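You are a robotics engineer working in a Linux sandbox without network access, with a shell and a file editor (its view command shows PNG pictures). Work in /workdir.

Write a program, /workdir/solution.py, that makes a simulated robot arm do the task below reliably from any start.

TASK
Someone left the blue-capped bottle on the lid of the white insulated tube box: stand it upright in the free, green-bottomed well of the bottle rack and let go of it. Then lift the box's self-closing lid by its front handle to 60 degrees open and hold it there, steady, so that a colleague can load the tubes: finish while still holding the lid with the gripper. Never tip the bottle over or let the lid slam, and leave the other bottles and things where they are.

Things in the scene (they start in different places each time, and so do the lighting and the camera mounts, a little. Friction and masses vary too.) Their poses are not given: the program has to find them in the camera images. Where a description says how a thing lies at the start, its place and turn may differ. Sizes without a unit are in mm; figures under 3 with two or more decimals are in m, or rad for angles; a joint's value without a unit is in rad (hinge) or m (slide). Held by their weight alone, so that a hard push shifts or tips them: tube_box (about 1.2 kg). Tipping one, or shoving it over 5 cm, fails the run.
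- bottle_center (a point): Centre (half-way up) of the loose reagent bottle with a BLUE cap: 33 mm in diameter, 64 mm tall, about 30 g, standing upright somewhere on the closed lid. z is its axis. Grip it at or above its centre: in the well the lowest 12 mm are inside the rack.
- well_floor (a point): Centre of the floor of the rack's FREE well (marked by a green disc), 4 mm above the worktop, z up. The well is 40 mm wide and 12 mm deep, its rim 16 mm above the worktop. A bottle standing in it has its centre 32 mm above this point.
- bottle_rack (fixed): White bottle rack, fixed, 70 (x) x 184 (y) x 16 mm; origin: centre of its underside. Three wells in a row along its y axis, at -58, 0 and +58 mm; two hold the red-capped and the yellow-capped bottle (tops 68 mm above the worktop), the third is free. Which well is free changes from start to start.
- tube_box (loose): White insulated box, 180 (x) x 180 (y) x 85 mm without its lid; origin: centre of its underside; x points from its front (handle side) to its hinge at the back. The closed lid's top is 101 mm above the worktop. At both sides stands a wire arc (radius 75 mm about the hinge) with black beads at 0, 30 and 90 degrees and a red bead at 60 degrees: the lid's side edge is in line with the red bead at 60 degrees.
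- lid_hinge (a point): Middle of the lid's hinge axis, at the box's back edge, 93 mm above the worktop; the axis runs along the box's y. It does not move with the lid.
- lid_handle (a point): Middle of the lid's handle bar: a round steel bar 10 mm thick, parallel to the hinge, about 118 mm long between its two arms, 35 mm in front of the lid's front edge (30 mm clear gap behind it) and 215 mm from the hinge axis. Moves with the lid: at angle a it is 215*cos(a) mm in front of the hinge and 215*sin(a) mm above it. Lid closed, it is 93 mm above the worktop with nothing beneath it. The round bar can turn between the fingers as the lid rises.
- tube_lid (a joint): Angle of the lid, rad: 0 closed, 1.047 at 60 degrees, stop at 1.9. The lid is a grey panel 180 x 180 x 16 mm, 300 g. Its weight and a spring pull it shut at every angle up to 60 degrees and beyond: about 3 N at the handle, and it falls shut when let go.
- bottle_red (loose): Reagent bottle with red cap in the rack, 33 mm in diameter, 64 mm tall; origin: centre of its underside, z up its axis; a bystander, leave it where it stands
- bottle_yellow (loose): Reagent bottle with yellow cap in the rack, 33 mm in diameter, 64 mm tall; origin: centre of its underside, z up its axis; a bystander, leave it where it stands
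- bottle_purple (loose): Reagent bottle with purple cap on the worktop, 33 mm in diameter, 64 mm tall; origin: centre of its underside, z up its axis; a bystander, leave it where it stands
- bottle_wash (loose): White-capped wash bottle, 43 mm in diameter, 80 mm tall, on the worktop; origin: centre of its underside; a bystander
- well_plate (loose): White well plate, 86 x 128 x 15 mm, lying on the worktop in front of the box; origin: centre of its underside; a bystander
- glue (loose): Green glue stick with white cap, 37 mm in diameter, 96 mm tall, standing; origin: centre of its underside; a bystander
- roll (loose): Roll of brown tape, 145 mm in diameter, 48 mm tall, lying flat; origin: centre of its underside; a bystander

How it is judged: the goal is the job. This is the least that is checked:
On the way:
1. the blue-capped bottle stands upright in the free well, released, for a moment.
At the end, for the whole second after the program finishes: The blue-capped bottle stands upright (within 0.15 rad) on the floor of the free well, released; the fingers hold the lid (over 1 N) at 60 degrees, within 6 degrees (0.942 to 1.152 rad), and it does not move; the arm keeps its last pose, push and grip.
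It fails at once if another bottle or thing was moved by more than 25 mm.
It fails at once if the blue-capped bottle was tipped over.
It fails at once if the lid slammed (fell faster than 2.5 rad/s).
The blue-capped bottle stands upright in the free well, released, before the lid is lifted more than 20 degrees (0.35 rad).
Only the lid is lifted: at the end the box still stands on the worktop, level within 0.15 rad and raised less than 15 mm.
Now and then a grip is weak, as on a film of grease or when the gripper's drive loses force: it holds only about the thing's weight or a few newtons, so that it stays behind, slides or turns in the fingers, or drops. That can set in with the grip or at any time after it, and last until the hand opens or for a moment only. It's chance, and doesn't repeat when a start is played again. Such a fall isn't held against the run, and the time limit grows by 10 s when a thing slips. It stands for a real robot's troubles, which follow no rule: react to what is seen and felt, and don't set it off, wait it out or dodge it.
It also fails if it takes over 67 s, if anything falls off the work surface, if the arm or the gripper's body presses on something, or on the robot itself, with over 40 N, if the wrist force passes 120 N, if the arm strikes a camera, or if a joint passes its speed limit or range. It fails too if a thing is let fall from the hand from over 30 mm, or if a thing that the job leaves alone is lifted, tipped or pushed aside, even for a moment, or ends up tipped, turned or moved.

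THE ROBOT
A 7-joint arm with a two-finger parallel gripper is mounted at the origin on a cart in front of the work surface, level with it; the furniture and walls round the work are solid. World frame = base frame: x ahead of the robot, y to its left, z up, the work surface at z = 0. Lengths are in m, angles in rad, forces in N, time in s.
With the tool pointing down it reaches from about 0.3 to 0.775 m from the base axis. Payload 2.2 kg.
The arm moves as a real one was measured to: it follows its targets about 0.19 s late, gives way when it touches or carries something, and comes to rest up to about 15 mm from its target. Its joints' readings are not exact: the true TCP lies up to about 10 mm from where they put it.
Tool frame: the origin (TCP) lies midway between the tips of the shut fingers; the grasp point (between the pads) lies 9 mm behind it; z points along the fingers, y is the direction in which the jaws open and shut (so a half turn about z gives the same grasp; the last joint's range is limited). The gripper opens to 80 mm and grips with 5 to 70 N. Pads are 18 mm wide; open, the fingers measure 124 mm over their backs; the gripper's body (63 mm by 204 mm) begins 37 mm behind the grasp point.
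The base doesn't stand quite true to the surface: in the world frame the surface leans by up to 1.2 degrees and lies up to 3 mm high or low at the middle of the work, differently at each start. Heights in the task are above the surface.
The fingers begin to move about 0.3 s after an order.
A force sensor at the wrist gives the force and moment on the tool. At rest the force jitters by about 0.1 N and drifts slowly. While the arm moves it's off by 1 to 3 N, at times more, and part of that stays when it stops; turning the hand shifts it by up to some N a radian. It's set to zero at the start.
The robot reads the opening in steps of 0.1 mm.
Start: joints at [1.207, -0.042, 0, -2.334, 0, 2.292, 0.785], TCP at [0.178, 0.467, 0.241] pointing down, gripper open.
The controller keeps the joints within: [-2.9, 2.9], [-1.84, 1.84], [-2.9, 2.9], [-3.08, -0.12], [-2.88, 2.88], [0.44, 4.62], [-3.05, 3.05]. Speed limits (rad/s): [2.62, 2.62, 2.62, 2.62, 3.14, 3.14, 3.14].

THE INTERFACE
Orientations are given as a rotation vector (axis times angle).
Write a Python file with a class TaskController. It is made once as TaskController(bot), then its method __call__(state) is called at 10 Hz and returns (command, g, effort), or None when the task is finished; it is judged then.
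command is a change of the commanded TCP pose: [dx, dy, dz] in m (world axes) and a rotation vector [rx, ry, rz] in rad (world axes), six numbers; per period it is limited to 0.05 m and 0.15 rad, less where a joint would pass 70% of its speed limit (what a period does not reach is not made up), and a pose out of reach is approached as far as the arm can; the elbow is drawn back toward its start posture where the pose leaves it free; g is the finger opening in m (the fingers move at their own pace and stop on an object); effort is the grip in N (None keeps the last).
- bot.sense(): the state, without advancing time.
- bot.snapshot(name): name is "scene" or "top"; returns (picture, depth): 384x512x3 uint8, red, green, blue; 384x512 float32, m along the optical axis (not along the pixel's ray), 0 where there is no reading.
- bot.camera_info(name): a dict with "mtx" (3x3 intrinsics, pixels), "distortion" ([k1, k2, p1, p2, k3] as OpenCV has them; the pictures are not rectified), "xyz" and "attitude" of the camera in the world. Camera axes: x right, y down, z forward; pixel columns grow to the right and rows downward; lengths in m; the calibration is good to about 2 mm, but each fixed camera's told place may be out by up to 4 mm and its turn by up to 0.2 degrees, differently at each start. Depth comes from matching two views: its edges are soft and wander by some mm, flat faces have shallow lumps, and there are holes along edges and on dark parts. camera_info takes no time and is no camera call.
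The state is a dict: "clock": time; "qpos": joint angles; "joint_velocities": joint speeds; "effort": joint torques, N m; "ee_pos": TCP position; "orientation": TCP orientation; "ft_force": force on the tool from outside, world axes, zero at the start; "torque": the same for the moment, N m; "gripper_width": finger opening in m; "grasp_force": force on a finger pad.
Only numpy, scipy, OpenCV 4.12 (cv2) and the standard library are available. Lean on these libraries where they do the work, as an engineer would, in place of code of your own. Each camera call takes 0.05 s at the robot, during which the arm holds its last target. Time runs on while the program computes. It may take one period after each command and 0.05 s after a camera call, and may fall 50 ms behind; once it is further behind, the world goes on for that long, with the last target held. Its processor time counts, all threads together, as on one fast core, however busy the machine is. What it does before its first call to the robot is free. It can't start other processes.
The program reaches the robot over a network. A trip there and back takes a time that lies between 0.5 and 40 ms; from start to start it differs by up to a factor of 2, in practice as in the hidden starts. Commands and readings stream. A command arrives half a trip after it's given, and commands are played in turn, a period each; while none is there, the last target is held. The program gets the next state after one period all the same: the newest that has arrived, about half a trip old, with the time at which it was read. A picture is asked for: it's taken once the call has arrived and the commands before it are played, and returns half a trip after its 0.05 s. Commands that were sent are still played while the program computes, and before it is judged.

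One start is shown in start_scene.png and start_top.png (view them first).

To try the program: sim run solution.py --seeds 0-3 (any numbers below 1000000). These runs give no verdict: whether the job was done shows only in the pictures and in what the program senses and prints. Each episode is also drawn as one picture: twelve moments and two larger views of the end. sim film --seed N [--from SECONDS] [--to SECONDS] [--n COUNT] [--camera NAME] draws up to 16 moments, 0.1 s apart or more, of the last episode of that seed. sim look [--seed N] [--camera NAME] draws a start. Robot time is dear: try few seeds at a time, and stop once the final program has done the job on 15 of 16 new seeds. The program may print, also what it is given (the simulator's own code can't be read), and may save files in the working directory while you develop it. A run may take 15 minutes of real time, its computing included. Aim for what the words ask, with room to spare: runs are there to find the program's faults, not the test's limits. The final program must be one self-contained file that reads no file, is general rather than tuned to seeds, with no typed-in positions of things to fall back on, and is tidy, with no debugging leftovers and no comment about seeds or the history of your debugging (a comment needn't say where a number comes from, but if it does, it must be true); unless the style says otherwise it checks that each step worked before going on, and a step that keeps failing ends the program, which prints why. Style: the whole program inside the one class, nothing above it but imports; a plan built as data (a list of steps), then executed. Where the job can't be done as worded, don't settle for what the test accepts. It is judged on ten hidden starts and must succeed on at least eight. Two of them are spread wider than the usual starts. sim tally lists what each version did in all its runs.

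View /workdir/start_scene.png

View /workdir/start_top.png

```bash
cd /workdir; ls -la; sim --help; sim run --help; sim look --help; sim film --help; nproc; python3 -c "import cv2,scipy,numpy;print(cv2.__version__,scipy.__version__,numpy.__version__)"; python3 -c "import matplotlib"
```

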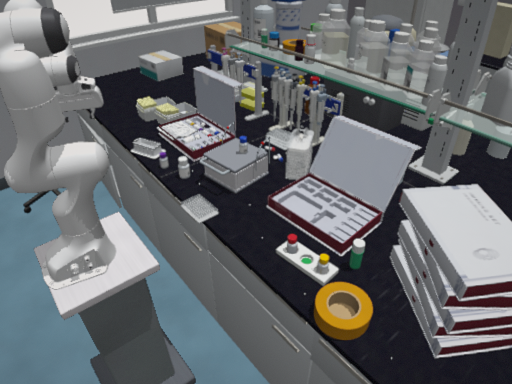

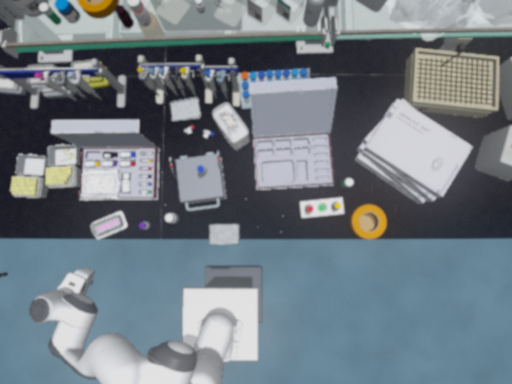

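```text
total 564
drwxr-xr-x  3 agent agent   4096 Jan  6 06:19 .
drwxr-xr-x 23 root  root    4096 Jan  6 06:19 ..
drwxr-xr-x  2 agent agent   4096 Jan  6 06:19 pics
-rw-r--r--  1 agent agent 300416 Jan  1  1970 start_scene.png
-rw-r--r--  1 agent agent 258099 Jan  1  1970 start_top.png
usage: sim [-h] {run,look,film,tally} ...

positional arguments:
  {run,look,film,tally}

options:
  -h, --help            show this help message and exit
usage: sim run [-h] [--seeds SEEDS] [--film] program

positional arguments:
  program

options:
  -h, --help     show this help message and exit
  --seeds SEEDS
  --film
usage: sim look [-h] [--seed SEED] [--camera CAMERA]

options:
  -h, --help       show this help message and exit
  --seed SEED
  --camera CAMERA
usage: sim film [-h] [--seed SEED] [--from START] [--to STOP] [--n N]
                [--camera CAMERA]

options:
  -h, --help       show this help message and exit
  --seed SEED
  --from START
  --to STOP
  --n N
  --camera CAMERA
4
4.12.0 1.16.1 2.3.5
Traceback (most recent call last):
  File "<string>", line 1, in <module>
    import matplotlib
ModuleNotFoundError: No module named 'matplotlib'
```

```bash
cd /workdir; mkdir -p data; cat > cap.py <<'E'
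import numpy as np, pickle, time, os
class TaskController:
    def __init__(s, bot):
        d={'state':bot.sense()}
        for n in ('scene','top'):
            d[n]=[bot.snapshot(n) for _ in range(4)]
            d[n+'_info']=bot.camera_info(n)
        print(d['state'],d['scene_info'],d['top_info'], bot.sense()['clock'], os.getcwd())
        k=int(abs(d['top_info']['xyz'][0])*1e6)
        pickle.dump(d,open('/workdir/data/cap_%d.pkl'%k,'wb')); print(k)
    def __call__(s,st): return None
E
time sim run cap.py --seeds 0-5; ls data pics
```

```text
seed 0: ran (1.82 s)
  peaks (forces smoothed over 0.04 s; joint_speed as a share of its limit): {'wrist_N': 0.04, 'joint_speed': 0.0}
  printed:
    {'clock': 0.0, 'qpos': array([ 1.20605083e+00, -4.27724406e-02,  1.03709247e-04, -2.33360569e+00,
           -1.33678648e-07,  2.29257354e+00,  7.85403524e-01]), 'joint_velocities': array([-0.00216615, -0.00095549, -0.00182371,  0.00019157,  0.00084296,
            0.00336517,  0.00048837]), 'effort': array([-4.22690696e-02, -2.67325142e+01, -4.81341219e-02,  2.04382688e+01,
            4.53059002e-01,  2.19156239e+00, -2.29431220e-03]), 'ee_pos': array([0.17844309, 0.46748016, 0.2419997 ]), 'orientation': array([-2.58659262e+00, -1.78128058e+00, -2.25474425e-03]), 'ft_force': array([0., 0., 0.]), 'torque': array([-0.00272315, -0.00176144, -0.00409605]), 'grasp_force': 0.0, 'gripper_width': 0.08052000000000001} {'mtx': array([[366.64410935,   0.        , 262.27974733],
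           [  0.        , 366.64410935, 188.82929399],
           [  0.        ,   0.        ,   1.        ]]), 'distortion': array([-0.09626512,  0.        ,  0.        ,  0.        ,  0.        ]), 'xyz': array([-0.10392851, -0.94992419,  0.80741075]), 'attitude': array([-2.06425624,  0.78370485, -0.36216687])} {'mtx': array([[365.74182371,   0.        , 256.0185536 ],
           [  0.        , 365.74182371, 189.01514714],
           [  0.        ,   0.        ,   1.        ]]), 'distortion': array([-0.03157033,  0.        ,  0.        ,  0.        ,  0.        ]), 'xyz': array([ 0.41369876, -0.16171363,  1.59987857]), 'attitude': array([-2.17333614,  2.16540658, -0.09027527])} 0.5083 /workdir
    413698
seed 1: ran (1.8 s)
  peaks (forces smoothed over 0.04 s; joint_speed as a share of its limit): {'wrist_N': 0.06, 'joint_speed': 0.0}
  printed:
    {'clock': 0.0, 'qpos': array([ 1.20606329e+00, -4.27572713e-02,  1.00497480e-04, -2.33360318e+00,
            4.38629925e-07,  2.29258136e+00,  7.85399019e-01]), 'joint_velocities': array([-0.00186002, -0.00018256,  0.00220697,  0.00226302,  0.00135442,
            0.0020101 ,  0.00097132]), 'effort': array([-3.46553013e-01, -2.62830840e+01, -3.35873719e-01,  2.06952630e+01,
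            5.20249631e-01,  2.24661712e+00, -3.53778016e-03]), 'ee_pos': array([0.17843919, 0.46748311, 0.24199389]), 'orientation': array([-2.58658258e+00, -1.78129917e+00, -2.24797774e-03]), 'ft_force': array([0., 0., 0.]), 'torque': array([ 0.00404203, -0.00924797,  0.00273611]), 'grasp_force': 0.0, 'gripper_width': 0.08052000000000001} {'mtx': array([[366.64410935,   0.        , 262.27974733],
           [  0.        , 366.64410935, 188.82929399],
           [  0.        ,   0.        ,   1.        ]]), 'distortion': array([-0.09626512,  0.        ,  0.        ,  0.        ,  0.        ]), 'xyz': array([-0.07526523, -0.92218722,  0.82886621]), 'attitude': array([-2.08722817,  0.77445679, -0.3743209 ])} {'mtx': array([[365.74182371,   0.        , 256.0185536 ],
           [  0.        , 365.74182371, 189.01514714],
           [  0.        ,   0.        ,   1.        ]]), 'distortion': array([-0.03157033,  0.        ,  0.        ,  0.        ,  0.        ]), 'xyz': array([ 0.44181031, -0.15360295,  1.59591641]), 'attitude': array([-2.17610968,  2.21799507, -0.06814791])} 0.5 /workdir
    441810
seed 2: ran (1.78 s)
  peaks (forces smoothed over 0.04 s; joint_speed as a share of its limit): {'wrist_N': 0.07, 'joint_speed': 0.0}
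  printed:
    {'clock': 0.0, 'qpos': array([ 1.20605162e+00, -4.27731763e-02,  1.01561941e-04, -2.33360690e+00,
           -2.08046984e-06,  2.29257978e+00,  7.85400532e-01]), 'joint_velocities': array([ 0.00134872,  0.00086247,  0.00136844, -0.00121458,  0.00102778,
            0.00133217,  0.00037912]), 'effort': array([  0.03311485, -26.81450477,  -0.03423213,  20.39465722,
             0.46769051,   2.18866622,  -0.0704299 ]), 'ee_pos': array([0.17844425, 0.46748072, 0.2420001 ]), 'orientation': array([-2.58658825e+00, -1.78128314e+00, -2.26342050e-03]), 'ft_force': array([0., 0., 0.]), 'torque': array([ 0.00101797,  0.00531082, -0.00289247]), 'grasp_force': 0.0, 'gripper_width': 0.08052000000000001} {'mtx': array([[366.64410935,   0.        , 262.27974733],
           [  0.        , 366.64410935, 188.82929399],
           [  0.        ,   0.        ,   1.        ]]), 'distortion': array([-0.09626512,  0.        ,  0.        ,  0.        ,  0.        ]), 'xyz': array([-0.11111032, -0.95413431,  0.80999316]), 'attitude': array([-2.07897469,  0.75580626, -0.38856699])} {'mtx': array([[365.74182371,   0.        , 256.0185536 ],
           [  0.        , 365.74182371, 189.01514714],
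           [  0.        ,   0.        ,   1.        ]]), 'distortion': array([-0.03157033,  0.        ,  0.        ,  0.        ,  0.        ]), 'xyz': array([ 0.39420991, -0.18440149,  1.61953383]), 'attitude': array([-2.13287008,  2.19758118, -0.08186699])} 0.4833 /workdir
    394209
seed 3: ran (1.79 s)
  peaks (forces smoothed over 0.04 s; joint_speed as a share of its limit): {'wrist_N': 0.06, 'joint_speed': 0.0}
  printed:
    {'clock': 0.0, 'qpos': array([ 1.20600199e+00, -4.27743594e-02,  7.08642895e-05, -2.33360834e+00,
            3.43040415e-06,  2.29257693e+00,  7.85401228e-01]), 'joint_velocities': array([ 2.16305763e-04,  1.39713498e-03, -4.90902688e-04, -9.45399963e-04,
           -5.83925387e-05, -9.92152366e-04, -6.43828142e-05]), 'effort': array([ 5.94331107e-01, -2.67455969e+01,  5.08850933e-01,  2.03552113e+01,
            4.59814542e-01,  2.22680988e+00,  8.45770383e-03]), 'ee_pos': array([0.17848073, 0.46746561, 0.24199982]), 'orientation': array([-2.58666143e+00, -1.78117217e+00, -2.25460716e-03]), 'ft_force': array([0., 0., 0.]), 'torque': array([-0.00269014, -0.00373979, -0.00571878]), 'grasp_force': 0.0, 'gripper_width': 0.08052000000000001} {'mtx': array([[366.64410935,   0.        , 262.27974733],
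           [  0.        , 366.64410935, 188.82929399],
           [  0.        ,   0.        ,   1.        ]]), 'distortion': array([-0.09626512,  0.        ,  0.        ,  0.        ,  0.        ]), 'xyz': array([-0.11556202, -0.93628443,  0.80817919]), 'attitude': array([-2.0877338 ,  0.70380011, -0.41479903])} {'mtx': array([[365.74182371,   0.        , 256.0185536 ],
           [  0.        , 365.74182371, 189.01514714],
           [  0.        ,   0.        ,   1.        ]]), 'distortion': array([-0.03157033,  0.        ,  0.        ,  0.        ,  0.        ]), 'xyz': array([ 0.38335572, -0.17176102,  1.6108821 ]), 'attitude': array([-2.15283277,  2.18081546, -0.09603482])} 0.4917 /workdir
    383355
seed 4: ran (1.78 s)
  peaks (forces smoothed over 0.04 s; joint_speed as a share of its limit): {'wrist_N': 0.04, 'joint_speed': 0.0}
  printed:
    {'clock': 0.0, 'qpos': array([ 1.20606138e+00, -4.27570994e-02,  1.01133989e-04, -2.33359931e+00,
            8.34057208e-07,  2.29258023e+00,  7.85396327e-01]), 'joint_velocities': array([-6.56217402e-04, -6.05412095e-04, -1.12470054e-03,  8.32982905e-04,
            8.58188023e-04, -8.96224557e-04, -5.57877564e-05]), 'effort': array([ -0.18915456, -26.3814742 ,  -0.27192239,  20.6388229 ,
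             0.44940291,   2.31042667,  -0.08609796]), 'ee_pos': array([0.17844022, 0.46748413, 0.24199537]), 'orientation': array([-2.58658016e+00, -1.78129971e+00, -2.25105788e-03]), 'ft_force': array([0., 0., 0.]), 'torque': array([ 0.01062216, -0.00762928,  0.01140699]), 'grasp_force': 0.0, 'gripper_width': 0.08052000000000001} {'mtx': array([[366.64410935,   0.        , 262.27974733],
           [  0.        , 366.64410935, 188.82929399],
           [  0.        ,   0.        ,   1.        ]]), 'distortion': array([-0.09626512,  0.        ,  0.        ,  0.        ,  0.        ]), 'xyz': array([-0.0826931 , -0.91717966,  0.85072816]), 'attitude': array([-2.11549529,  0.77674037, -0.37836485])} {'mtx': array([[365.74182371,   0.        , 256.0185536 ],
           [  0.        , 365.74182371, 189.01514714],
           [  0.        ,   0.        ,   1.        ]]), 'distortion': array([-0.03157033,  0.        ,  0.        ,  0.        ,  0.        ]), 'xyz': array([ 0.43589288, -0.15123142,  1.59595448]), 'attitude': array([-2.14958461,  2.21752724, -0.10168166])} 0.4833 /workdir
    435892
seed 5: ran (1.81 s)
  peaks (forces smoothed over 0.04 s; joint_speed as a share of its limit): {'wrist_N': 0.05, 'joint_speed': 0.0}
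  printed:
    {'clock': 0.0, 'qpos': array([ 1.20605737e+00, -4.27762859e-02,  1.00795161e-04, -2.33361040e+00,
            1.27254618e-06,  2.29257296e+00,  7.85395521e-01]), 'joint_velocities': array([-0.00106185, -0.0022447 ,  0.00067033,  0.0002573 ,  0.00099291,
           -0.00251872, -0.00118011]), 'effort': array([-4.68119043e-02, -2.69176332e+01, -9.88446759e-02,  2.02884063e+01,
            4.27050950e-01,  2.17023194e+00,  2.36820732e-02]), 'ee_pos': array([0.17844064, 0.46747926, 0.24199955]), 'orientation': array([-2.58658297e+00, -1.78129433e+00, -2.25182166e-03]), 'ft_force': array([0., 0., 0.]), 'torque': array([-0.00089769,  0.00240285,  0.00385179]), 'grasp_force': 0.0, 'gripper_width': 0.08052000000000001} {'mtx': array([[366.64410935,   0.        , 262.27974733],
           [  0.        , 366.64410935, 188.82929399],
           [  0.        ,   0.        ,   1.        ]]), 'distortion': array([-0.09626512,  0.        ,  0.        ,  0.        ,  0.        ]), 'xyz': array([-0.09796542, -0.92838465,  0.80163824]), 'attitude': array([-2.04117082,  0.78316325, -0.38762333])} {'mtx': array([[365.74182371,   0.        , 256.0185536 ],
           [  0.        , 365.74182371, 189.01514714],
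           [  0.        ,   0.        ,   1.        ]]), 'distortion': array([-0.03157033,  0.        ,  0.        ,  0.        ,  0.        ]), 'xyz': array([ 0.39156976, -0.18415857,  1.62010857]), 'attitude': array([-2.14269622,  2.1843777 , -0.09136354])} 0.5 /workdir
    391569
6 run
data:
cap_383355.pkl
cap_391569.pkl
cap_394209.pkl
cap_413698.pkl
cap_435892.pkl
cap_441810.pkl

pics:

real	0m48.654s
user	0m0.041s
sys	0m0.004s
```

```bash
cd /workdir; cd data; i=0; for k in 413698 441810 394209 383355 435892 391569; do mv cap_$k.pkl s$i.pkl; i=$((i+1)); done; cd ..
cat > util.py <<'E'
import numpy as np, cv2, pickle
from scipy.spatial.transform import Rotation as R
def load(i): return pickle.load(open(f'data/s{i}.pkl','rb'))
def cloud(depth,info):
    v,u=np.mgrid[:384,:512]
    xy=cv2.undistortPoints(np.stack([u,v],-1).reshape(-1,1,2).astype(np.float64),info['mtx'],info['distortion']).reshape(384,512,2)
    rays=np.dstack([xy,np.ones((384,512))])@R.from_rotvec(info['attitude']).as_matrix().T
    return info['xyz']+rays*depth[...,None]
def up(a,k,interp=cv2.INTER_CUBIC): return cv2.resize(a,None,fx=k,fy=k,interpolation=interp)
def hm(z,lo,hi,valid):
    c=cv2.applyColorMap(np.clip((z-lo)/(hi-lo)*255,0,255).astype(np.uint8),cv2.COLORMAP_TURBO); c[~valid]=0; return c
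E
cat > v.py <<'E'
from util import *
for n in ('top','scene'):
    ims=[load(i)[n][0][0][...,::-1] for i in range(6)]
    cv2.imwrite(f'pics/all_{n}.png',np.vstack([np.hstack(ims[:3]),np.hstack(ims[3:])]))
d=load(0)
for n,(x0,x1,y0,y1) in (('top',(130,380,130,260)),('scene',(130,380,120,300))):
    im,dp=d[n][0]; P=cloud(dp,d[n+'_info'])
    cv2.imwrite(f'pics/z_{n}.png',np.vstack([up(im[y0:y1,x0:x1,::-1],5),up(hm(P[...,2],-.02,.18,dp>0)[y0:y1,x0:x1],5,0)]))
    D=np.array([s[1] for s in d[n]]); ok=(D>0).all(0); print(n,np.median(D.std(0)[ok]), np.array([s[0] for s in d[n]]).astype(float).std(0).mean())
E
python3 v.py; ls run
```

View /workdir/pics/all_top.png

View /workdir/pics/all_scene.png

View /workdir/pics/z_top.png

View /workdir/pics/z_scene.png

```text
top 0.0038741264 0.7360018289470952
scene 0.002926888 0.510535922923713
ls: cannot access 'run': No such file or directory
```

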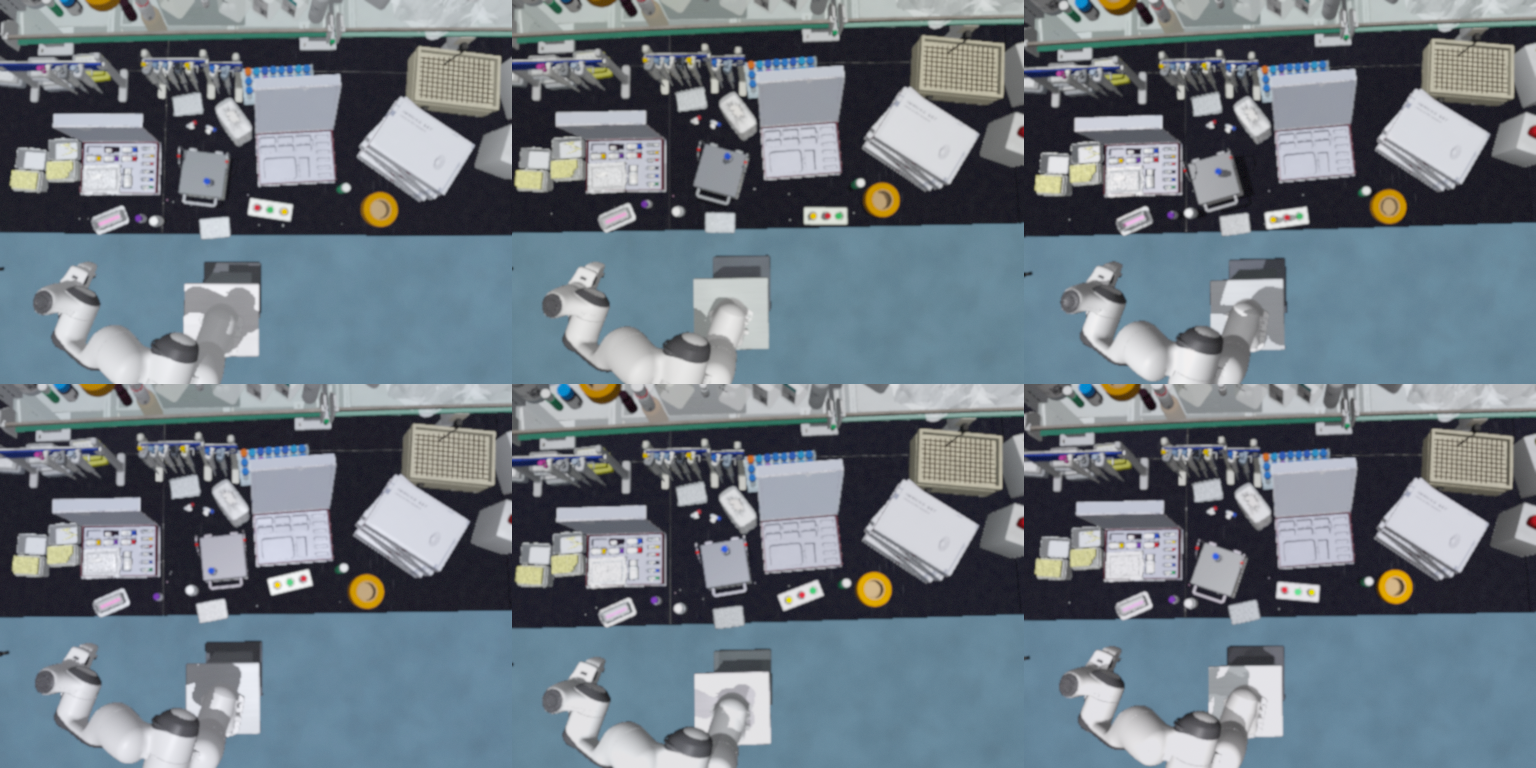

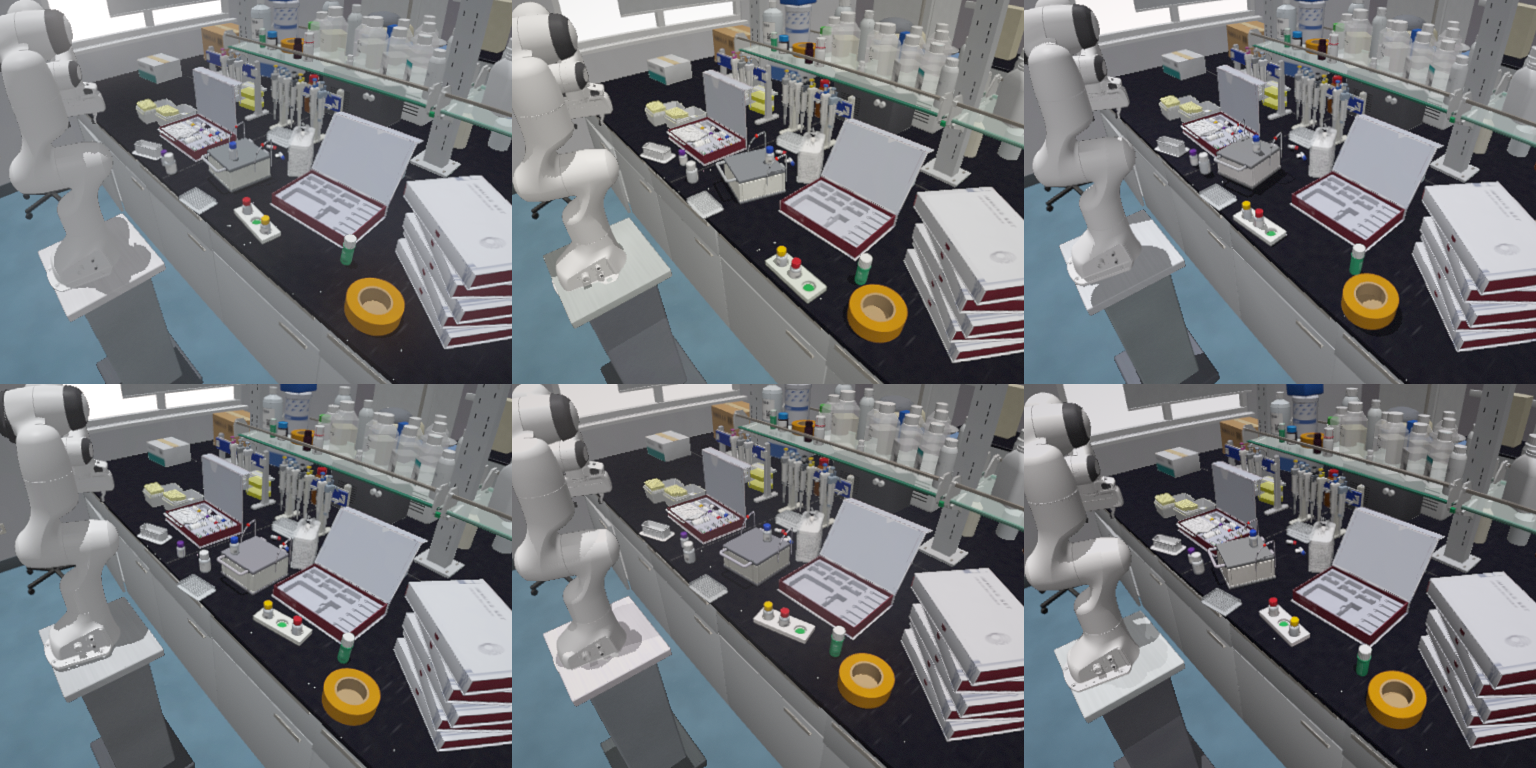

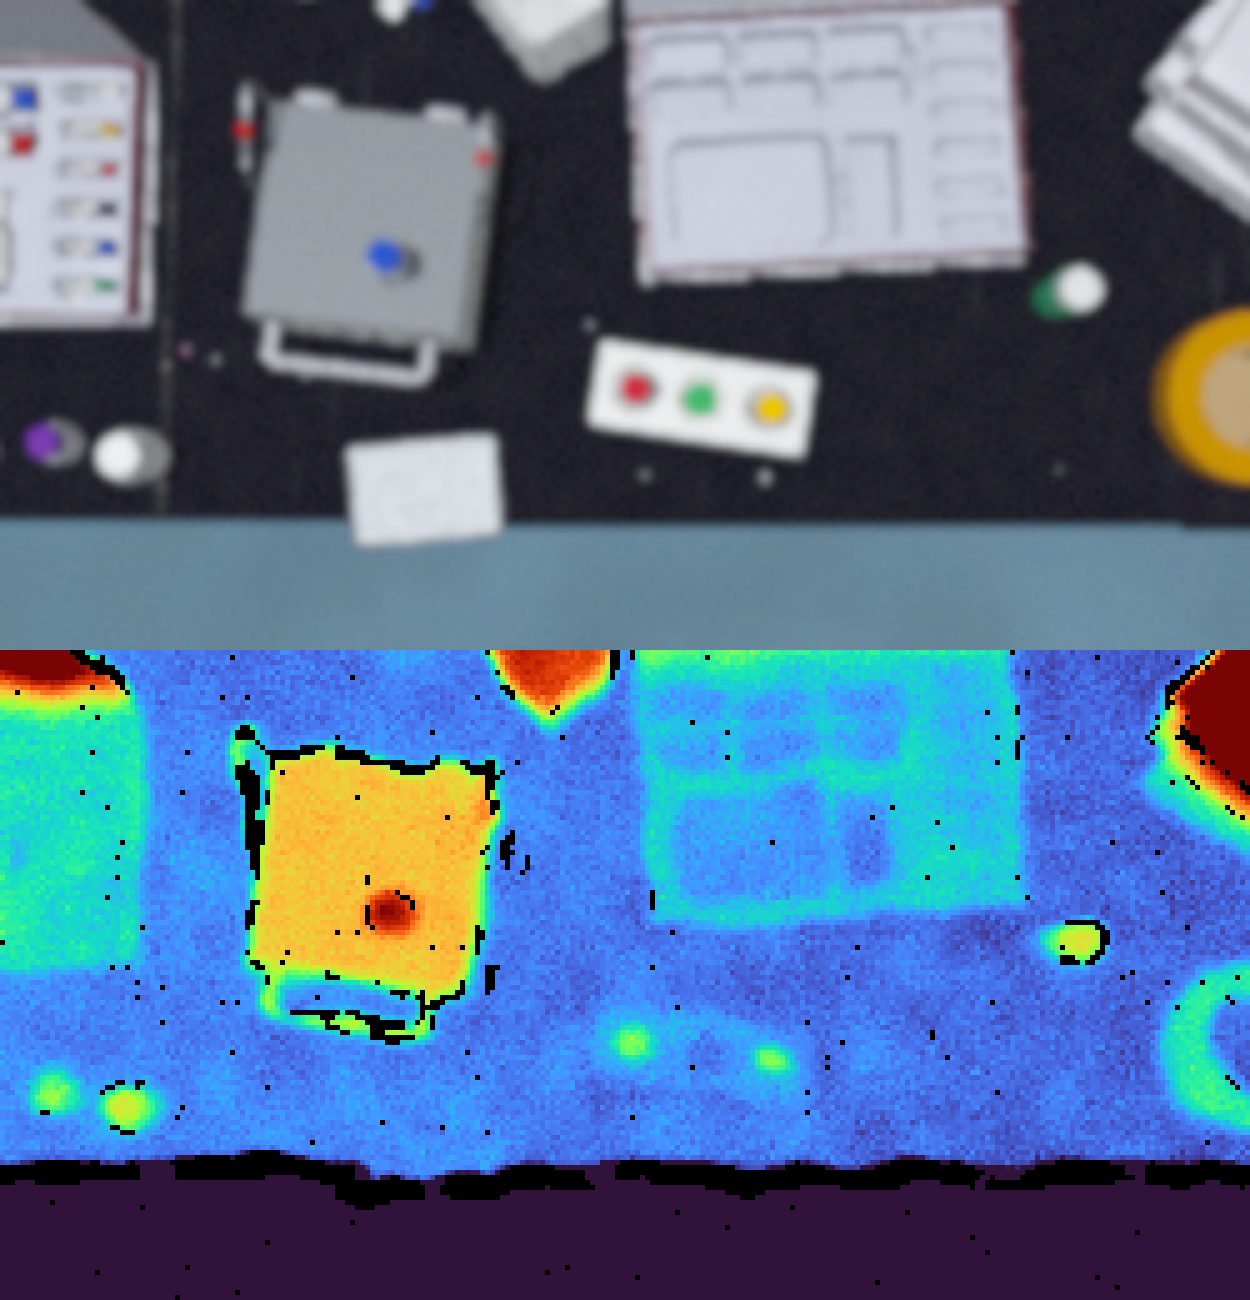

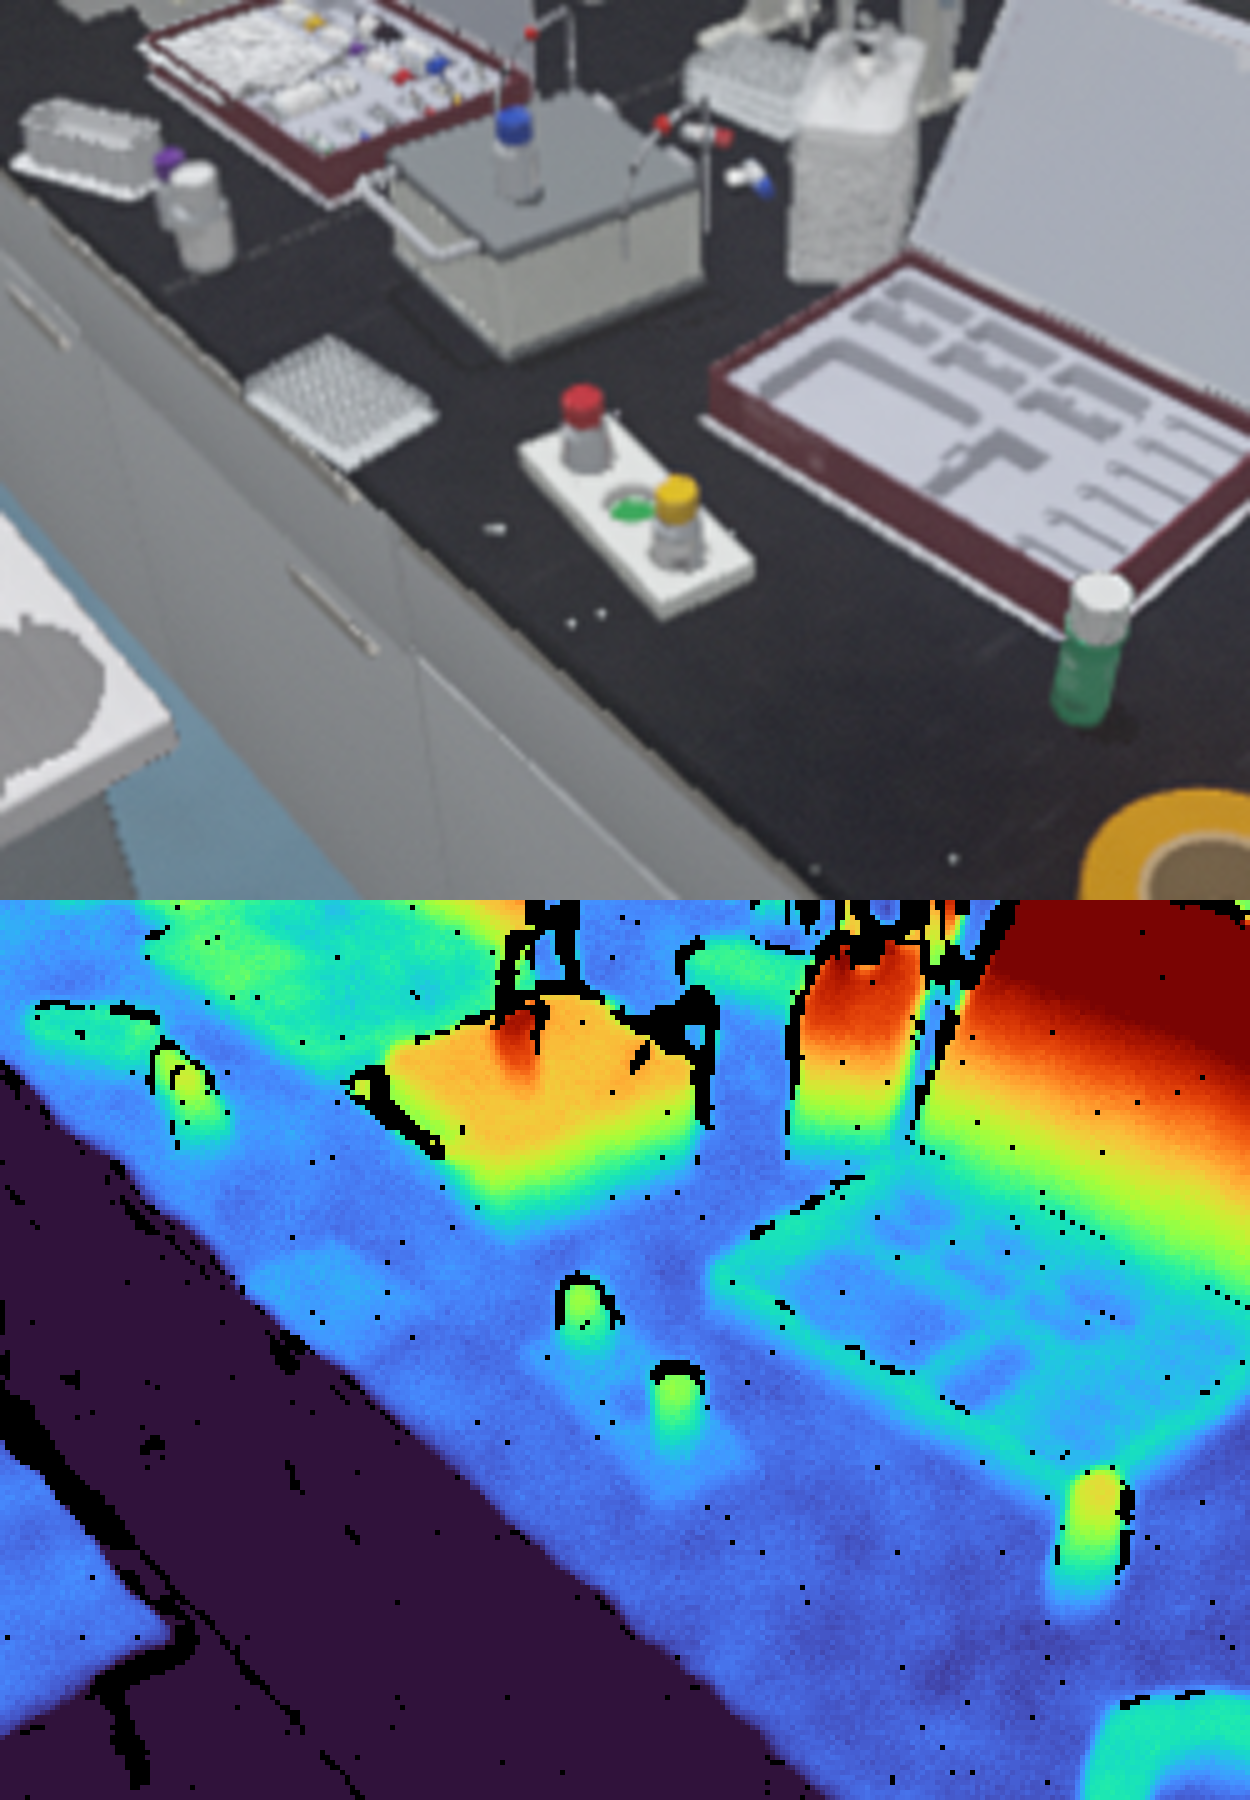

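```bash
cd /workdir; cat > v2.py <<'E'
from util import *
from scipy.optimize import least_squares
np.set_printoptions(precision=4,suppress=True,linewidth=150)
for i in range(6):
    d=load(i); print('seed',i)
    for n in ('top','scene'):
        im=np.mean([s[0] for s in d[n]],0).astype(np.float32); D=np.array([s[1] for s in d[n]]); dp=np.where((D>0).all(0),D.mean(0),0)
        P=cloud(dp,d[n+'_info']); 
        m=(dp>0)&(abs(P[...,2])<.03)&(P[...,0]>.38)&(P[...,0]<.85)&(abs(P[...,1]+.1)<.55)&(im.max(2)<70)
        m=cv2.erode(m.astype(np.uint8),np.ones((3,3)))>0
        p=P[m]; A=np.c_[p[:,0]-.55,p[:,1]+.1,np.ones(len(p))]
        r=least_squares(lambda c:A@c-p[:,2],np.zeros(3),loss='soft_l1',f_scale=.003); print(' ',n,r.x,len(p),np.std(r.fun))
        H=P[...,2]-((P[...,0]-.55)*r.x[0]+(P[...,1]+.1)*r.x[1]+r.x[2])
        hsv=cv2.cvtColor(im/255,cv2.COLOR_RGB2HSV)
        for nm,h0 in (('blue',228),('red',355),('yel',50),('green',138)):
            dh=abs((hsv[...,0]-h0+180)%360-180)
            mk=(dh<18)&(hsv[...,1]>.45)&(hsv[...,2]>.3)
            k,lab,st,ce=cv2.connectedComponentsWithStats(mk.astype(np.uint8))
            for j in range(1,k):
                q=(lab==j)&(dp>0)
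                if q.sum()<8 or st[j,4]>150: continue
                c=np.median(P[q],0)
                if .3<c[0]<.72 and -.55<c[1]<.2: print('    ',nm,st[j,4],c,np.median(H[q]).round(4),np.median(im[q],0))
E
python3 v2.py; sim look --seed 0 --camera foo
```

```text
seed 0
  top [-0.0045  0.0109  0.0098] 9561 0.003046755179103271
     blue 30 [0.5777 0.0483 0.1685] 0.1573 [ 69.625  97.625 200.625]
     red 17 [ 0.4802 -0.1512  0.067 ] 0.0574 [202.75  79.5   89.5 ]
     yel 22 [ 0.4641 -0.2641  0.0634] 0.0549 [224.375 195.875  70.   ]
     green 17 [ 0.5578 -0.5011  0.0296] 0.0243 [ 42.25 107.75  80.25]
     green 13 [ 0.4744 -0.2072  0.0113] 0.0023 [ 82.25 187.   117.75]
  scene [-0.0014  0.017   0.0082] 8395 0.002159843599528395
     blue 41 [0.5731 0.0404 0.1644] 0.1538 [ 57.     70.625 125.375]
     red 61 [ 0.473  -0.1563  0.0693] 0.0617 [162.75  59.75  67.5 ]
     yel 70 [ 0.4562 -0.2691  0.0666] 0.0609 [184.625 155.5    47.25 ]
     green 19 [ 0.4688 -0.2081  0.0143] 0.0079 [ 69.    169.875  98.125]
     green 115 [ 0.5462 -0.5272  0.0322] 0.0311 [ 55.5  108.75  83.5 ]
seed 1
  top [-0.015   0.0018  0.0001] 4744 0.003426375315811336
     blue 29 [ 0.6557 -0.0051  0.1524] 0.1538 [ 64.125  91.125 185.875]
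     red 19 [ 0.4119 -0.4098  0.0619] 0.0603 [194.    67.75  74.75]
     yel 30 [ 0.4131 -0.3476  0.0565] 0.0547 [216.375 184.75   38.875]
     green 18 [ 0.4079 -0.4678  0.0091] 0.0075 [ 72.    181.5   104.875]
  scene [-0.0145  0.0042 -0.    ] 4402 0.00196086894267102
     blue 48 [ 0.6594 -0.0109  0.1511] 0.1523 [ 33.25  58.75 143.25]
     red 112 [ 0.5932 -0.3479  0.0258] 0.0275 [78.   29.25 36.25]
     red 69 [ 0.5986 -0.4236  0.0228] 0.0249 [77.5  29.25 36.5 ]
     red 88 [ 0.411 -0.422  0.063] 0.0623 [183.    43.    52.25]
     yel 99 [ 0.4133 -0.3601  0.061 ] 0.0601 [185.875 152.75    3.375]
     green 54 [ 0.4144 -0.4722  0.0059] 0.0054 [ 47.5  170.25  84.25]
seed 2
  top [0.0077 0.0147 0.0101] 6716 0.0029992180334756854
     blue 27 [0.6097 0.0852 0.1674] 0.1542 [ 64.75  91.5  198.5 ]
     red 17 [ 0.4192 -0.1854  0.0698] 0.0619 [194.5  75.5  82.5]
     yel 22 [ 0.4128 -0.1256  0.0612] 0.0526 [222.5  192.    58.75]
     green 14 [ 0.5148 -0.5021  0.033 ] 0.029 [ 37.25 101.    72.75]
     green 14 [ 0.4234 -0.2384  0.0149] 0.0079 [ 78.5   182.    110.625]
  scene [ 0.002   0.0185 -0.0018] 7286 0.002262611605157697
     blue 40 [0.601  0.0929 0.1549] 0.1527 [ 41.25  61.25 127.  ]
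     red 54 [ 0.5825 -0.2278  0.0226] 0.0268 [79.5   38.125 45.25 ]
     red 65 [ 0.4153 -0.1852  0.0537] 0.0574 [128.    35.25  45.  ]
     yel 75 [ 0.4051 -0.12    0.0558] 0.0583 [168.125 137.75   13.875]
     green 26 [ 0.4225 -0.2326  0.0005] 0.0051 [ 65.125 177.625 100.75 ]
seed 3
  top [ 0.0172  0.0031 -0.003 ] 8833 0.003415622989854948
     blue 26 [0.5368 0.0214 0.149 ] 0.1518 [ 67.125  99.125 204.875]
     red 18 [ 0.5083 -0.3581  0.0549] 0.0593 [211.    75.25  88.  ]
     yel 22 [ 0.484  -0.2469  0.051 ] 0.0555 [237.75 208.25  71.75]
     green 8 [ 0.5418 -0.5042  0.0596] 0.064 [39.375 94.125 71.5  ]
     green 15 [ 0.4997 -0.3049  0.0003] 0.0048 [100.625 208.    141.875]
  scene [ 0.0227  0.0047 -0.0009] 6669 0.002382828097095525
     blue 49 [0.5398 0.0223 0.151 ] 0.1514 [ 36.5   53.   127.75]
     red 20 [ 0.58   -0.2173  0.0219] 0.0226 [77.75  38.625 45.125]
     red 9 [ 0.586  -0.2634  0.0249] 0.0257 [79.5  42.25 48.25]
     red 71 [ 0.5083 -0.3588  0.0575] 0.0606 [164.625  42.5    54.125]
     yel 78 [ 0.4823 -0.2508  0.0558] 0.059 [153.625 125.625  15.   ]
     green 27 [ 0.4989 -0.3018  0.0041] 0.007 [ 59.  187.5 102. ]
seed 4
  top [-0.0183 -0.0028  0.0045] 9370 0.003087260058700266
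     blue 28 [0.658  0.0031 0.1593] 0.157 [ 75.375 107.25  212.625]
     red 20 [ 0.4669 -0.3047  0.0643] 0.0577 [215.25  77.75  90.25]
     yel 21 [ 0.4474 -0.249   0.0714] 0.0646 [221.5  215.    44.75]
     green 8 [ 0.5016 -0.4723  0.043 ] 0.0366 [35.5   90.375 67.25 ]
     green 16 [ 0.4876 -0.3602  0.0109] 0.0046 [ 85.75  204.25  130.125]
  scene [-0.0143 -0.0026  0.003 ] 7117 0.0023653765406406466
     blue 50 [0.6584 0.0027 0.1511] 0.1499 [ 54.125  68.875 131.125]
     red 76 [ 0.4672 -0.3102  0.0655] 0.0609 [184.25  55.25  64.75]
     yel 78 [ 0.4463 -0.2547  0.0635] 0.0585 [171.25 140.75  32.25]
     green 29 [ 0.4907 -0.3585  0.0096] 0.0051 [ 62.25 175.25  95.5 ]
     green 116 [ 0.5013 -0.498   0.0305] 0.0257 [49.625 99.875 73.5  ]
seed 5
  top [ 0.0003  0.0162 -0.0134] 9002 0.003311139590219552
     blue 26 [0.6116 0.0962 0.143 ] 0.1532 [ 64.125 102.125 209.5  ]
     red 18 [ 0.4748 -0.1785  0.0453] 0.0601 [221.5   84.    94.75]
     yel 21 [ 0.4636 -0.2937  0.0467] 0.0633 [222.75  215.875  24.75 ]
     green 12 [ 0.4696 -0.2381 -0.0111] 0.0045 [111.125 223.    153.375]
  scene [0.0025 0.0175 0.0011] 5842 0.0046244887515456525
     blue 41 [0.6065 0.0953 0.1573] 0.1527 [ 30.625  44.375 116.125]
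     red 69 [ 0.4727 -0.1829  0.061 ] 0.0615 [149.    38.    46.25]
     red 9 [ 0.6913 -0.4757  0.0338] 0.039 [87.5 35.  43.5]
     yel 77 [ 0.4634 -0.2998  0.0557] 0.0584 [157.75 125.     4.  ]
     green 27 [ 0.4708 -0.2361  0.005 ] 0.0064 [ 63.5 185.  104.5]
     green 125 [ 0.4959 -0.5427  0.0275] 0.0342 [28.5   87.25  61.375]
refused: cameras: scene, top
```

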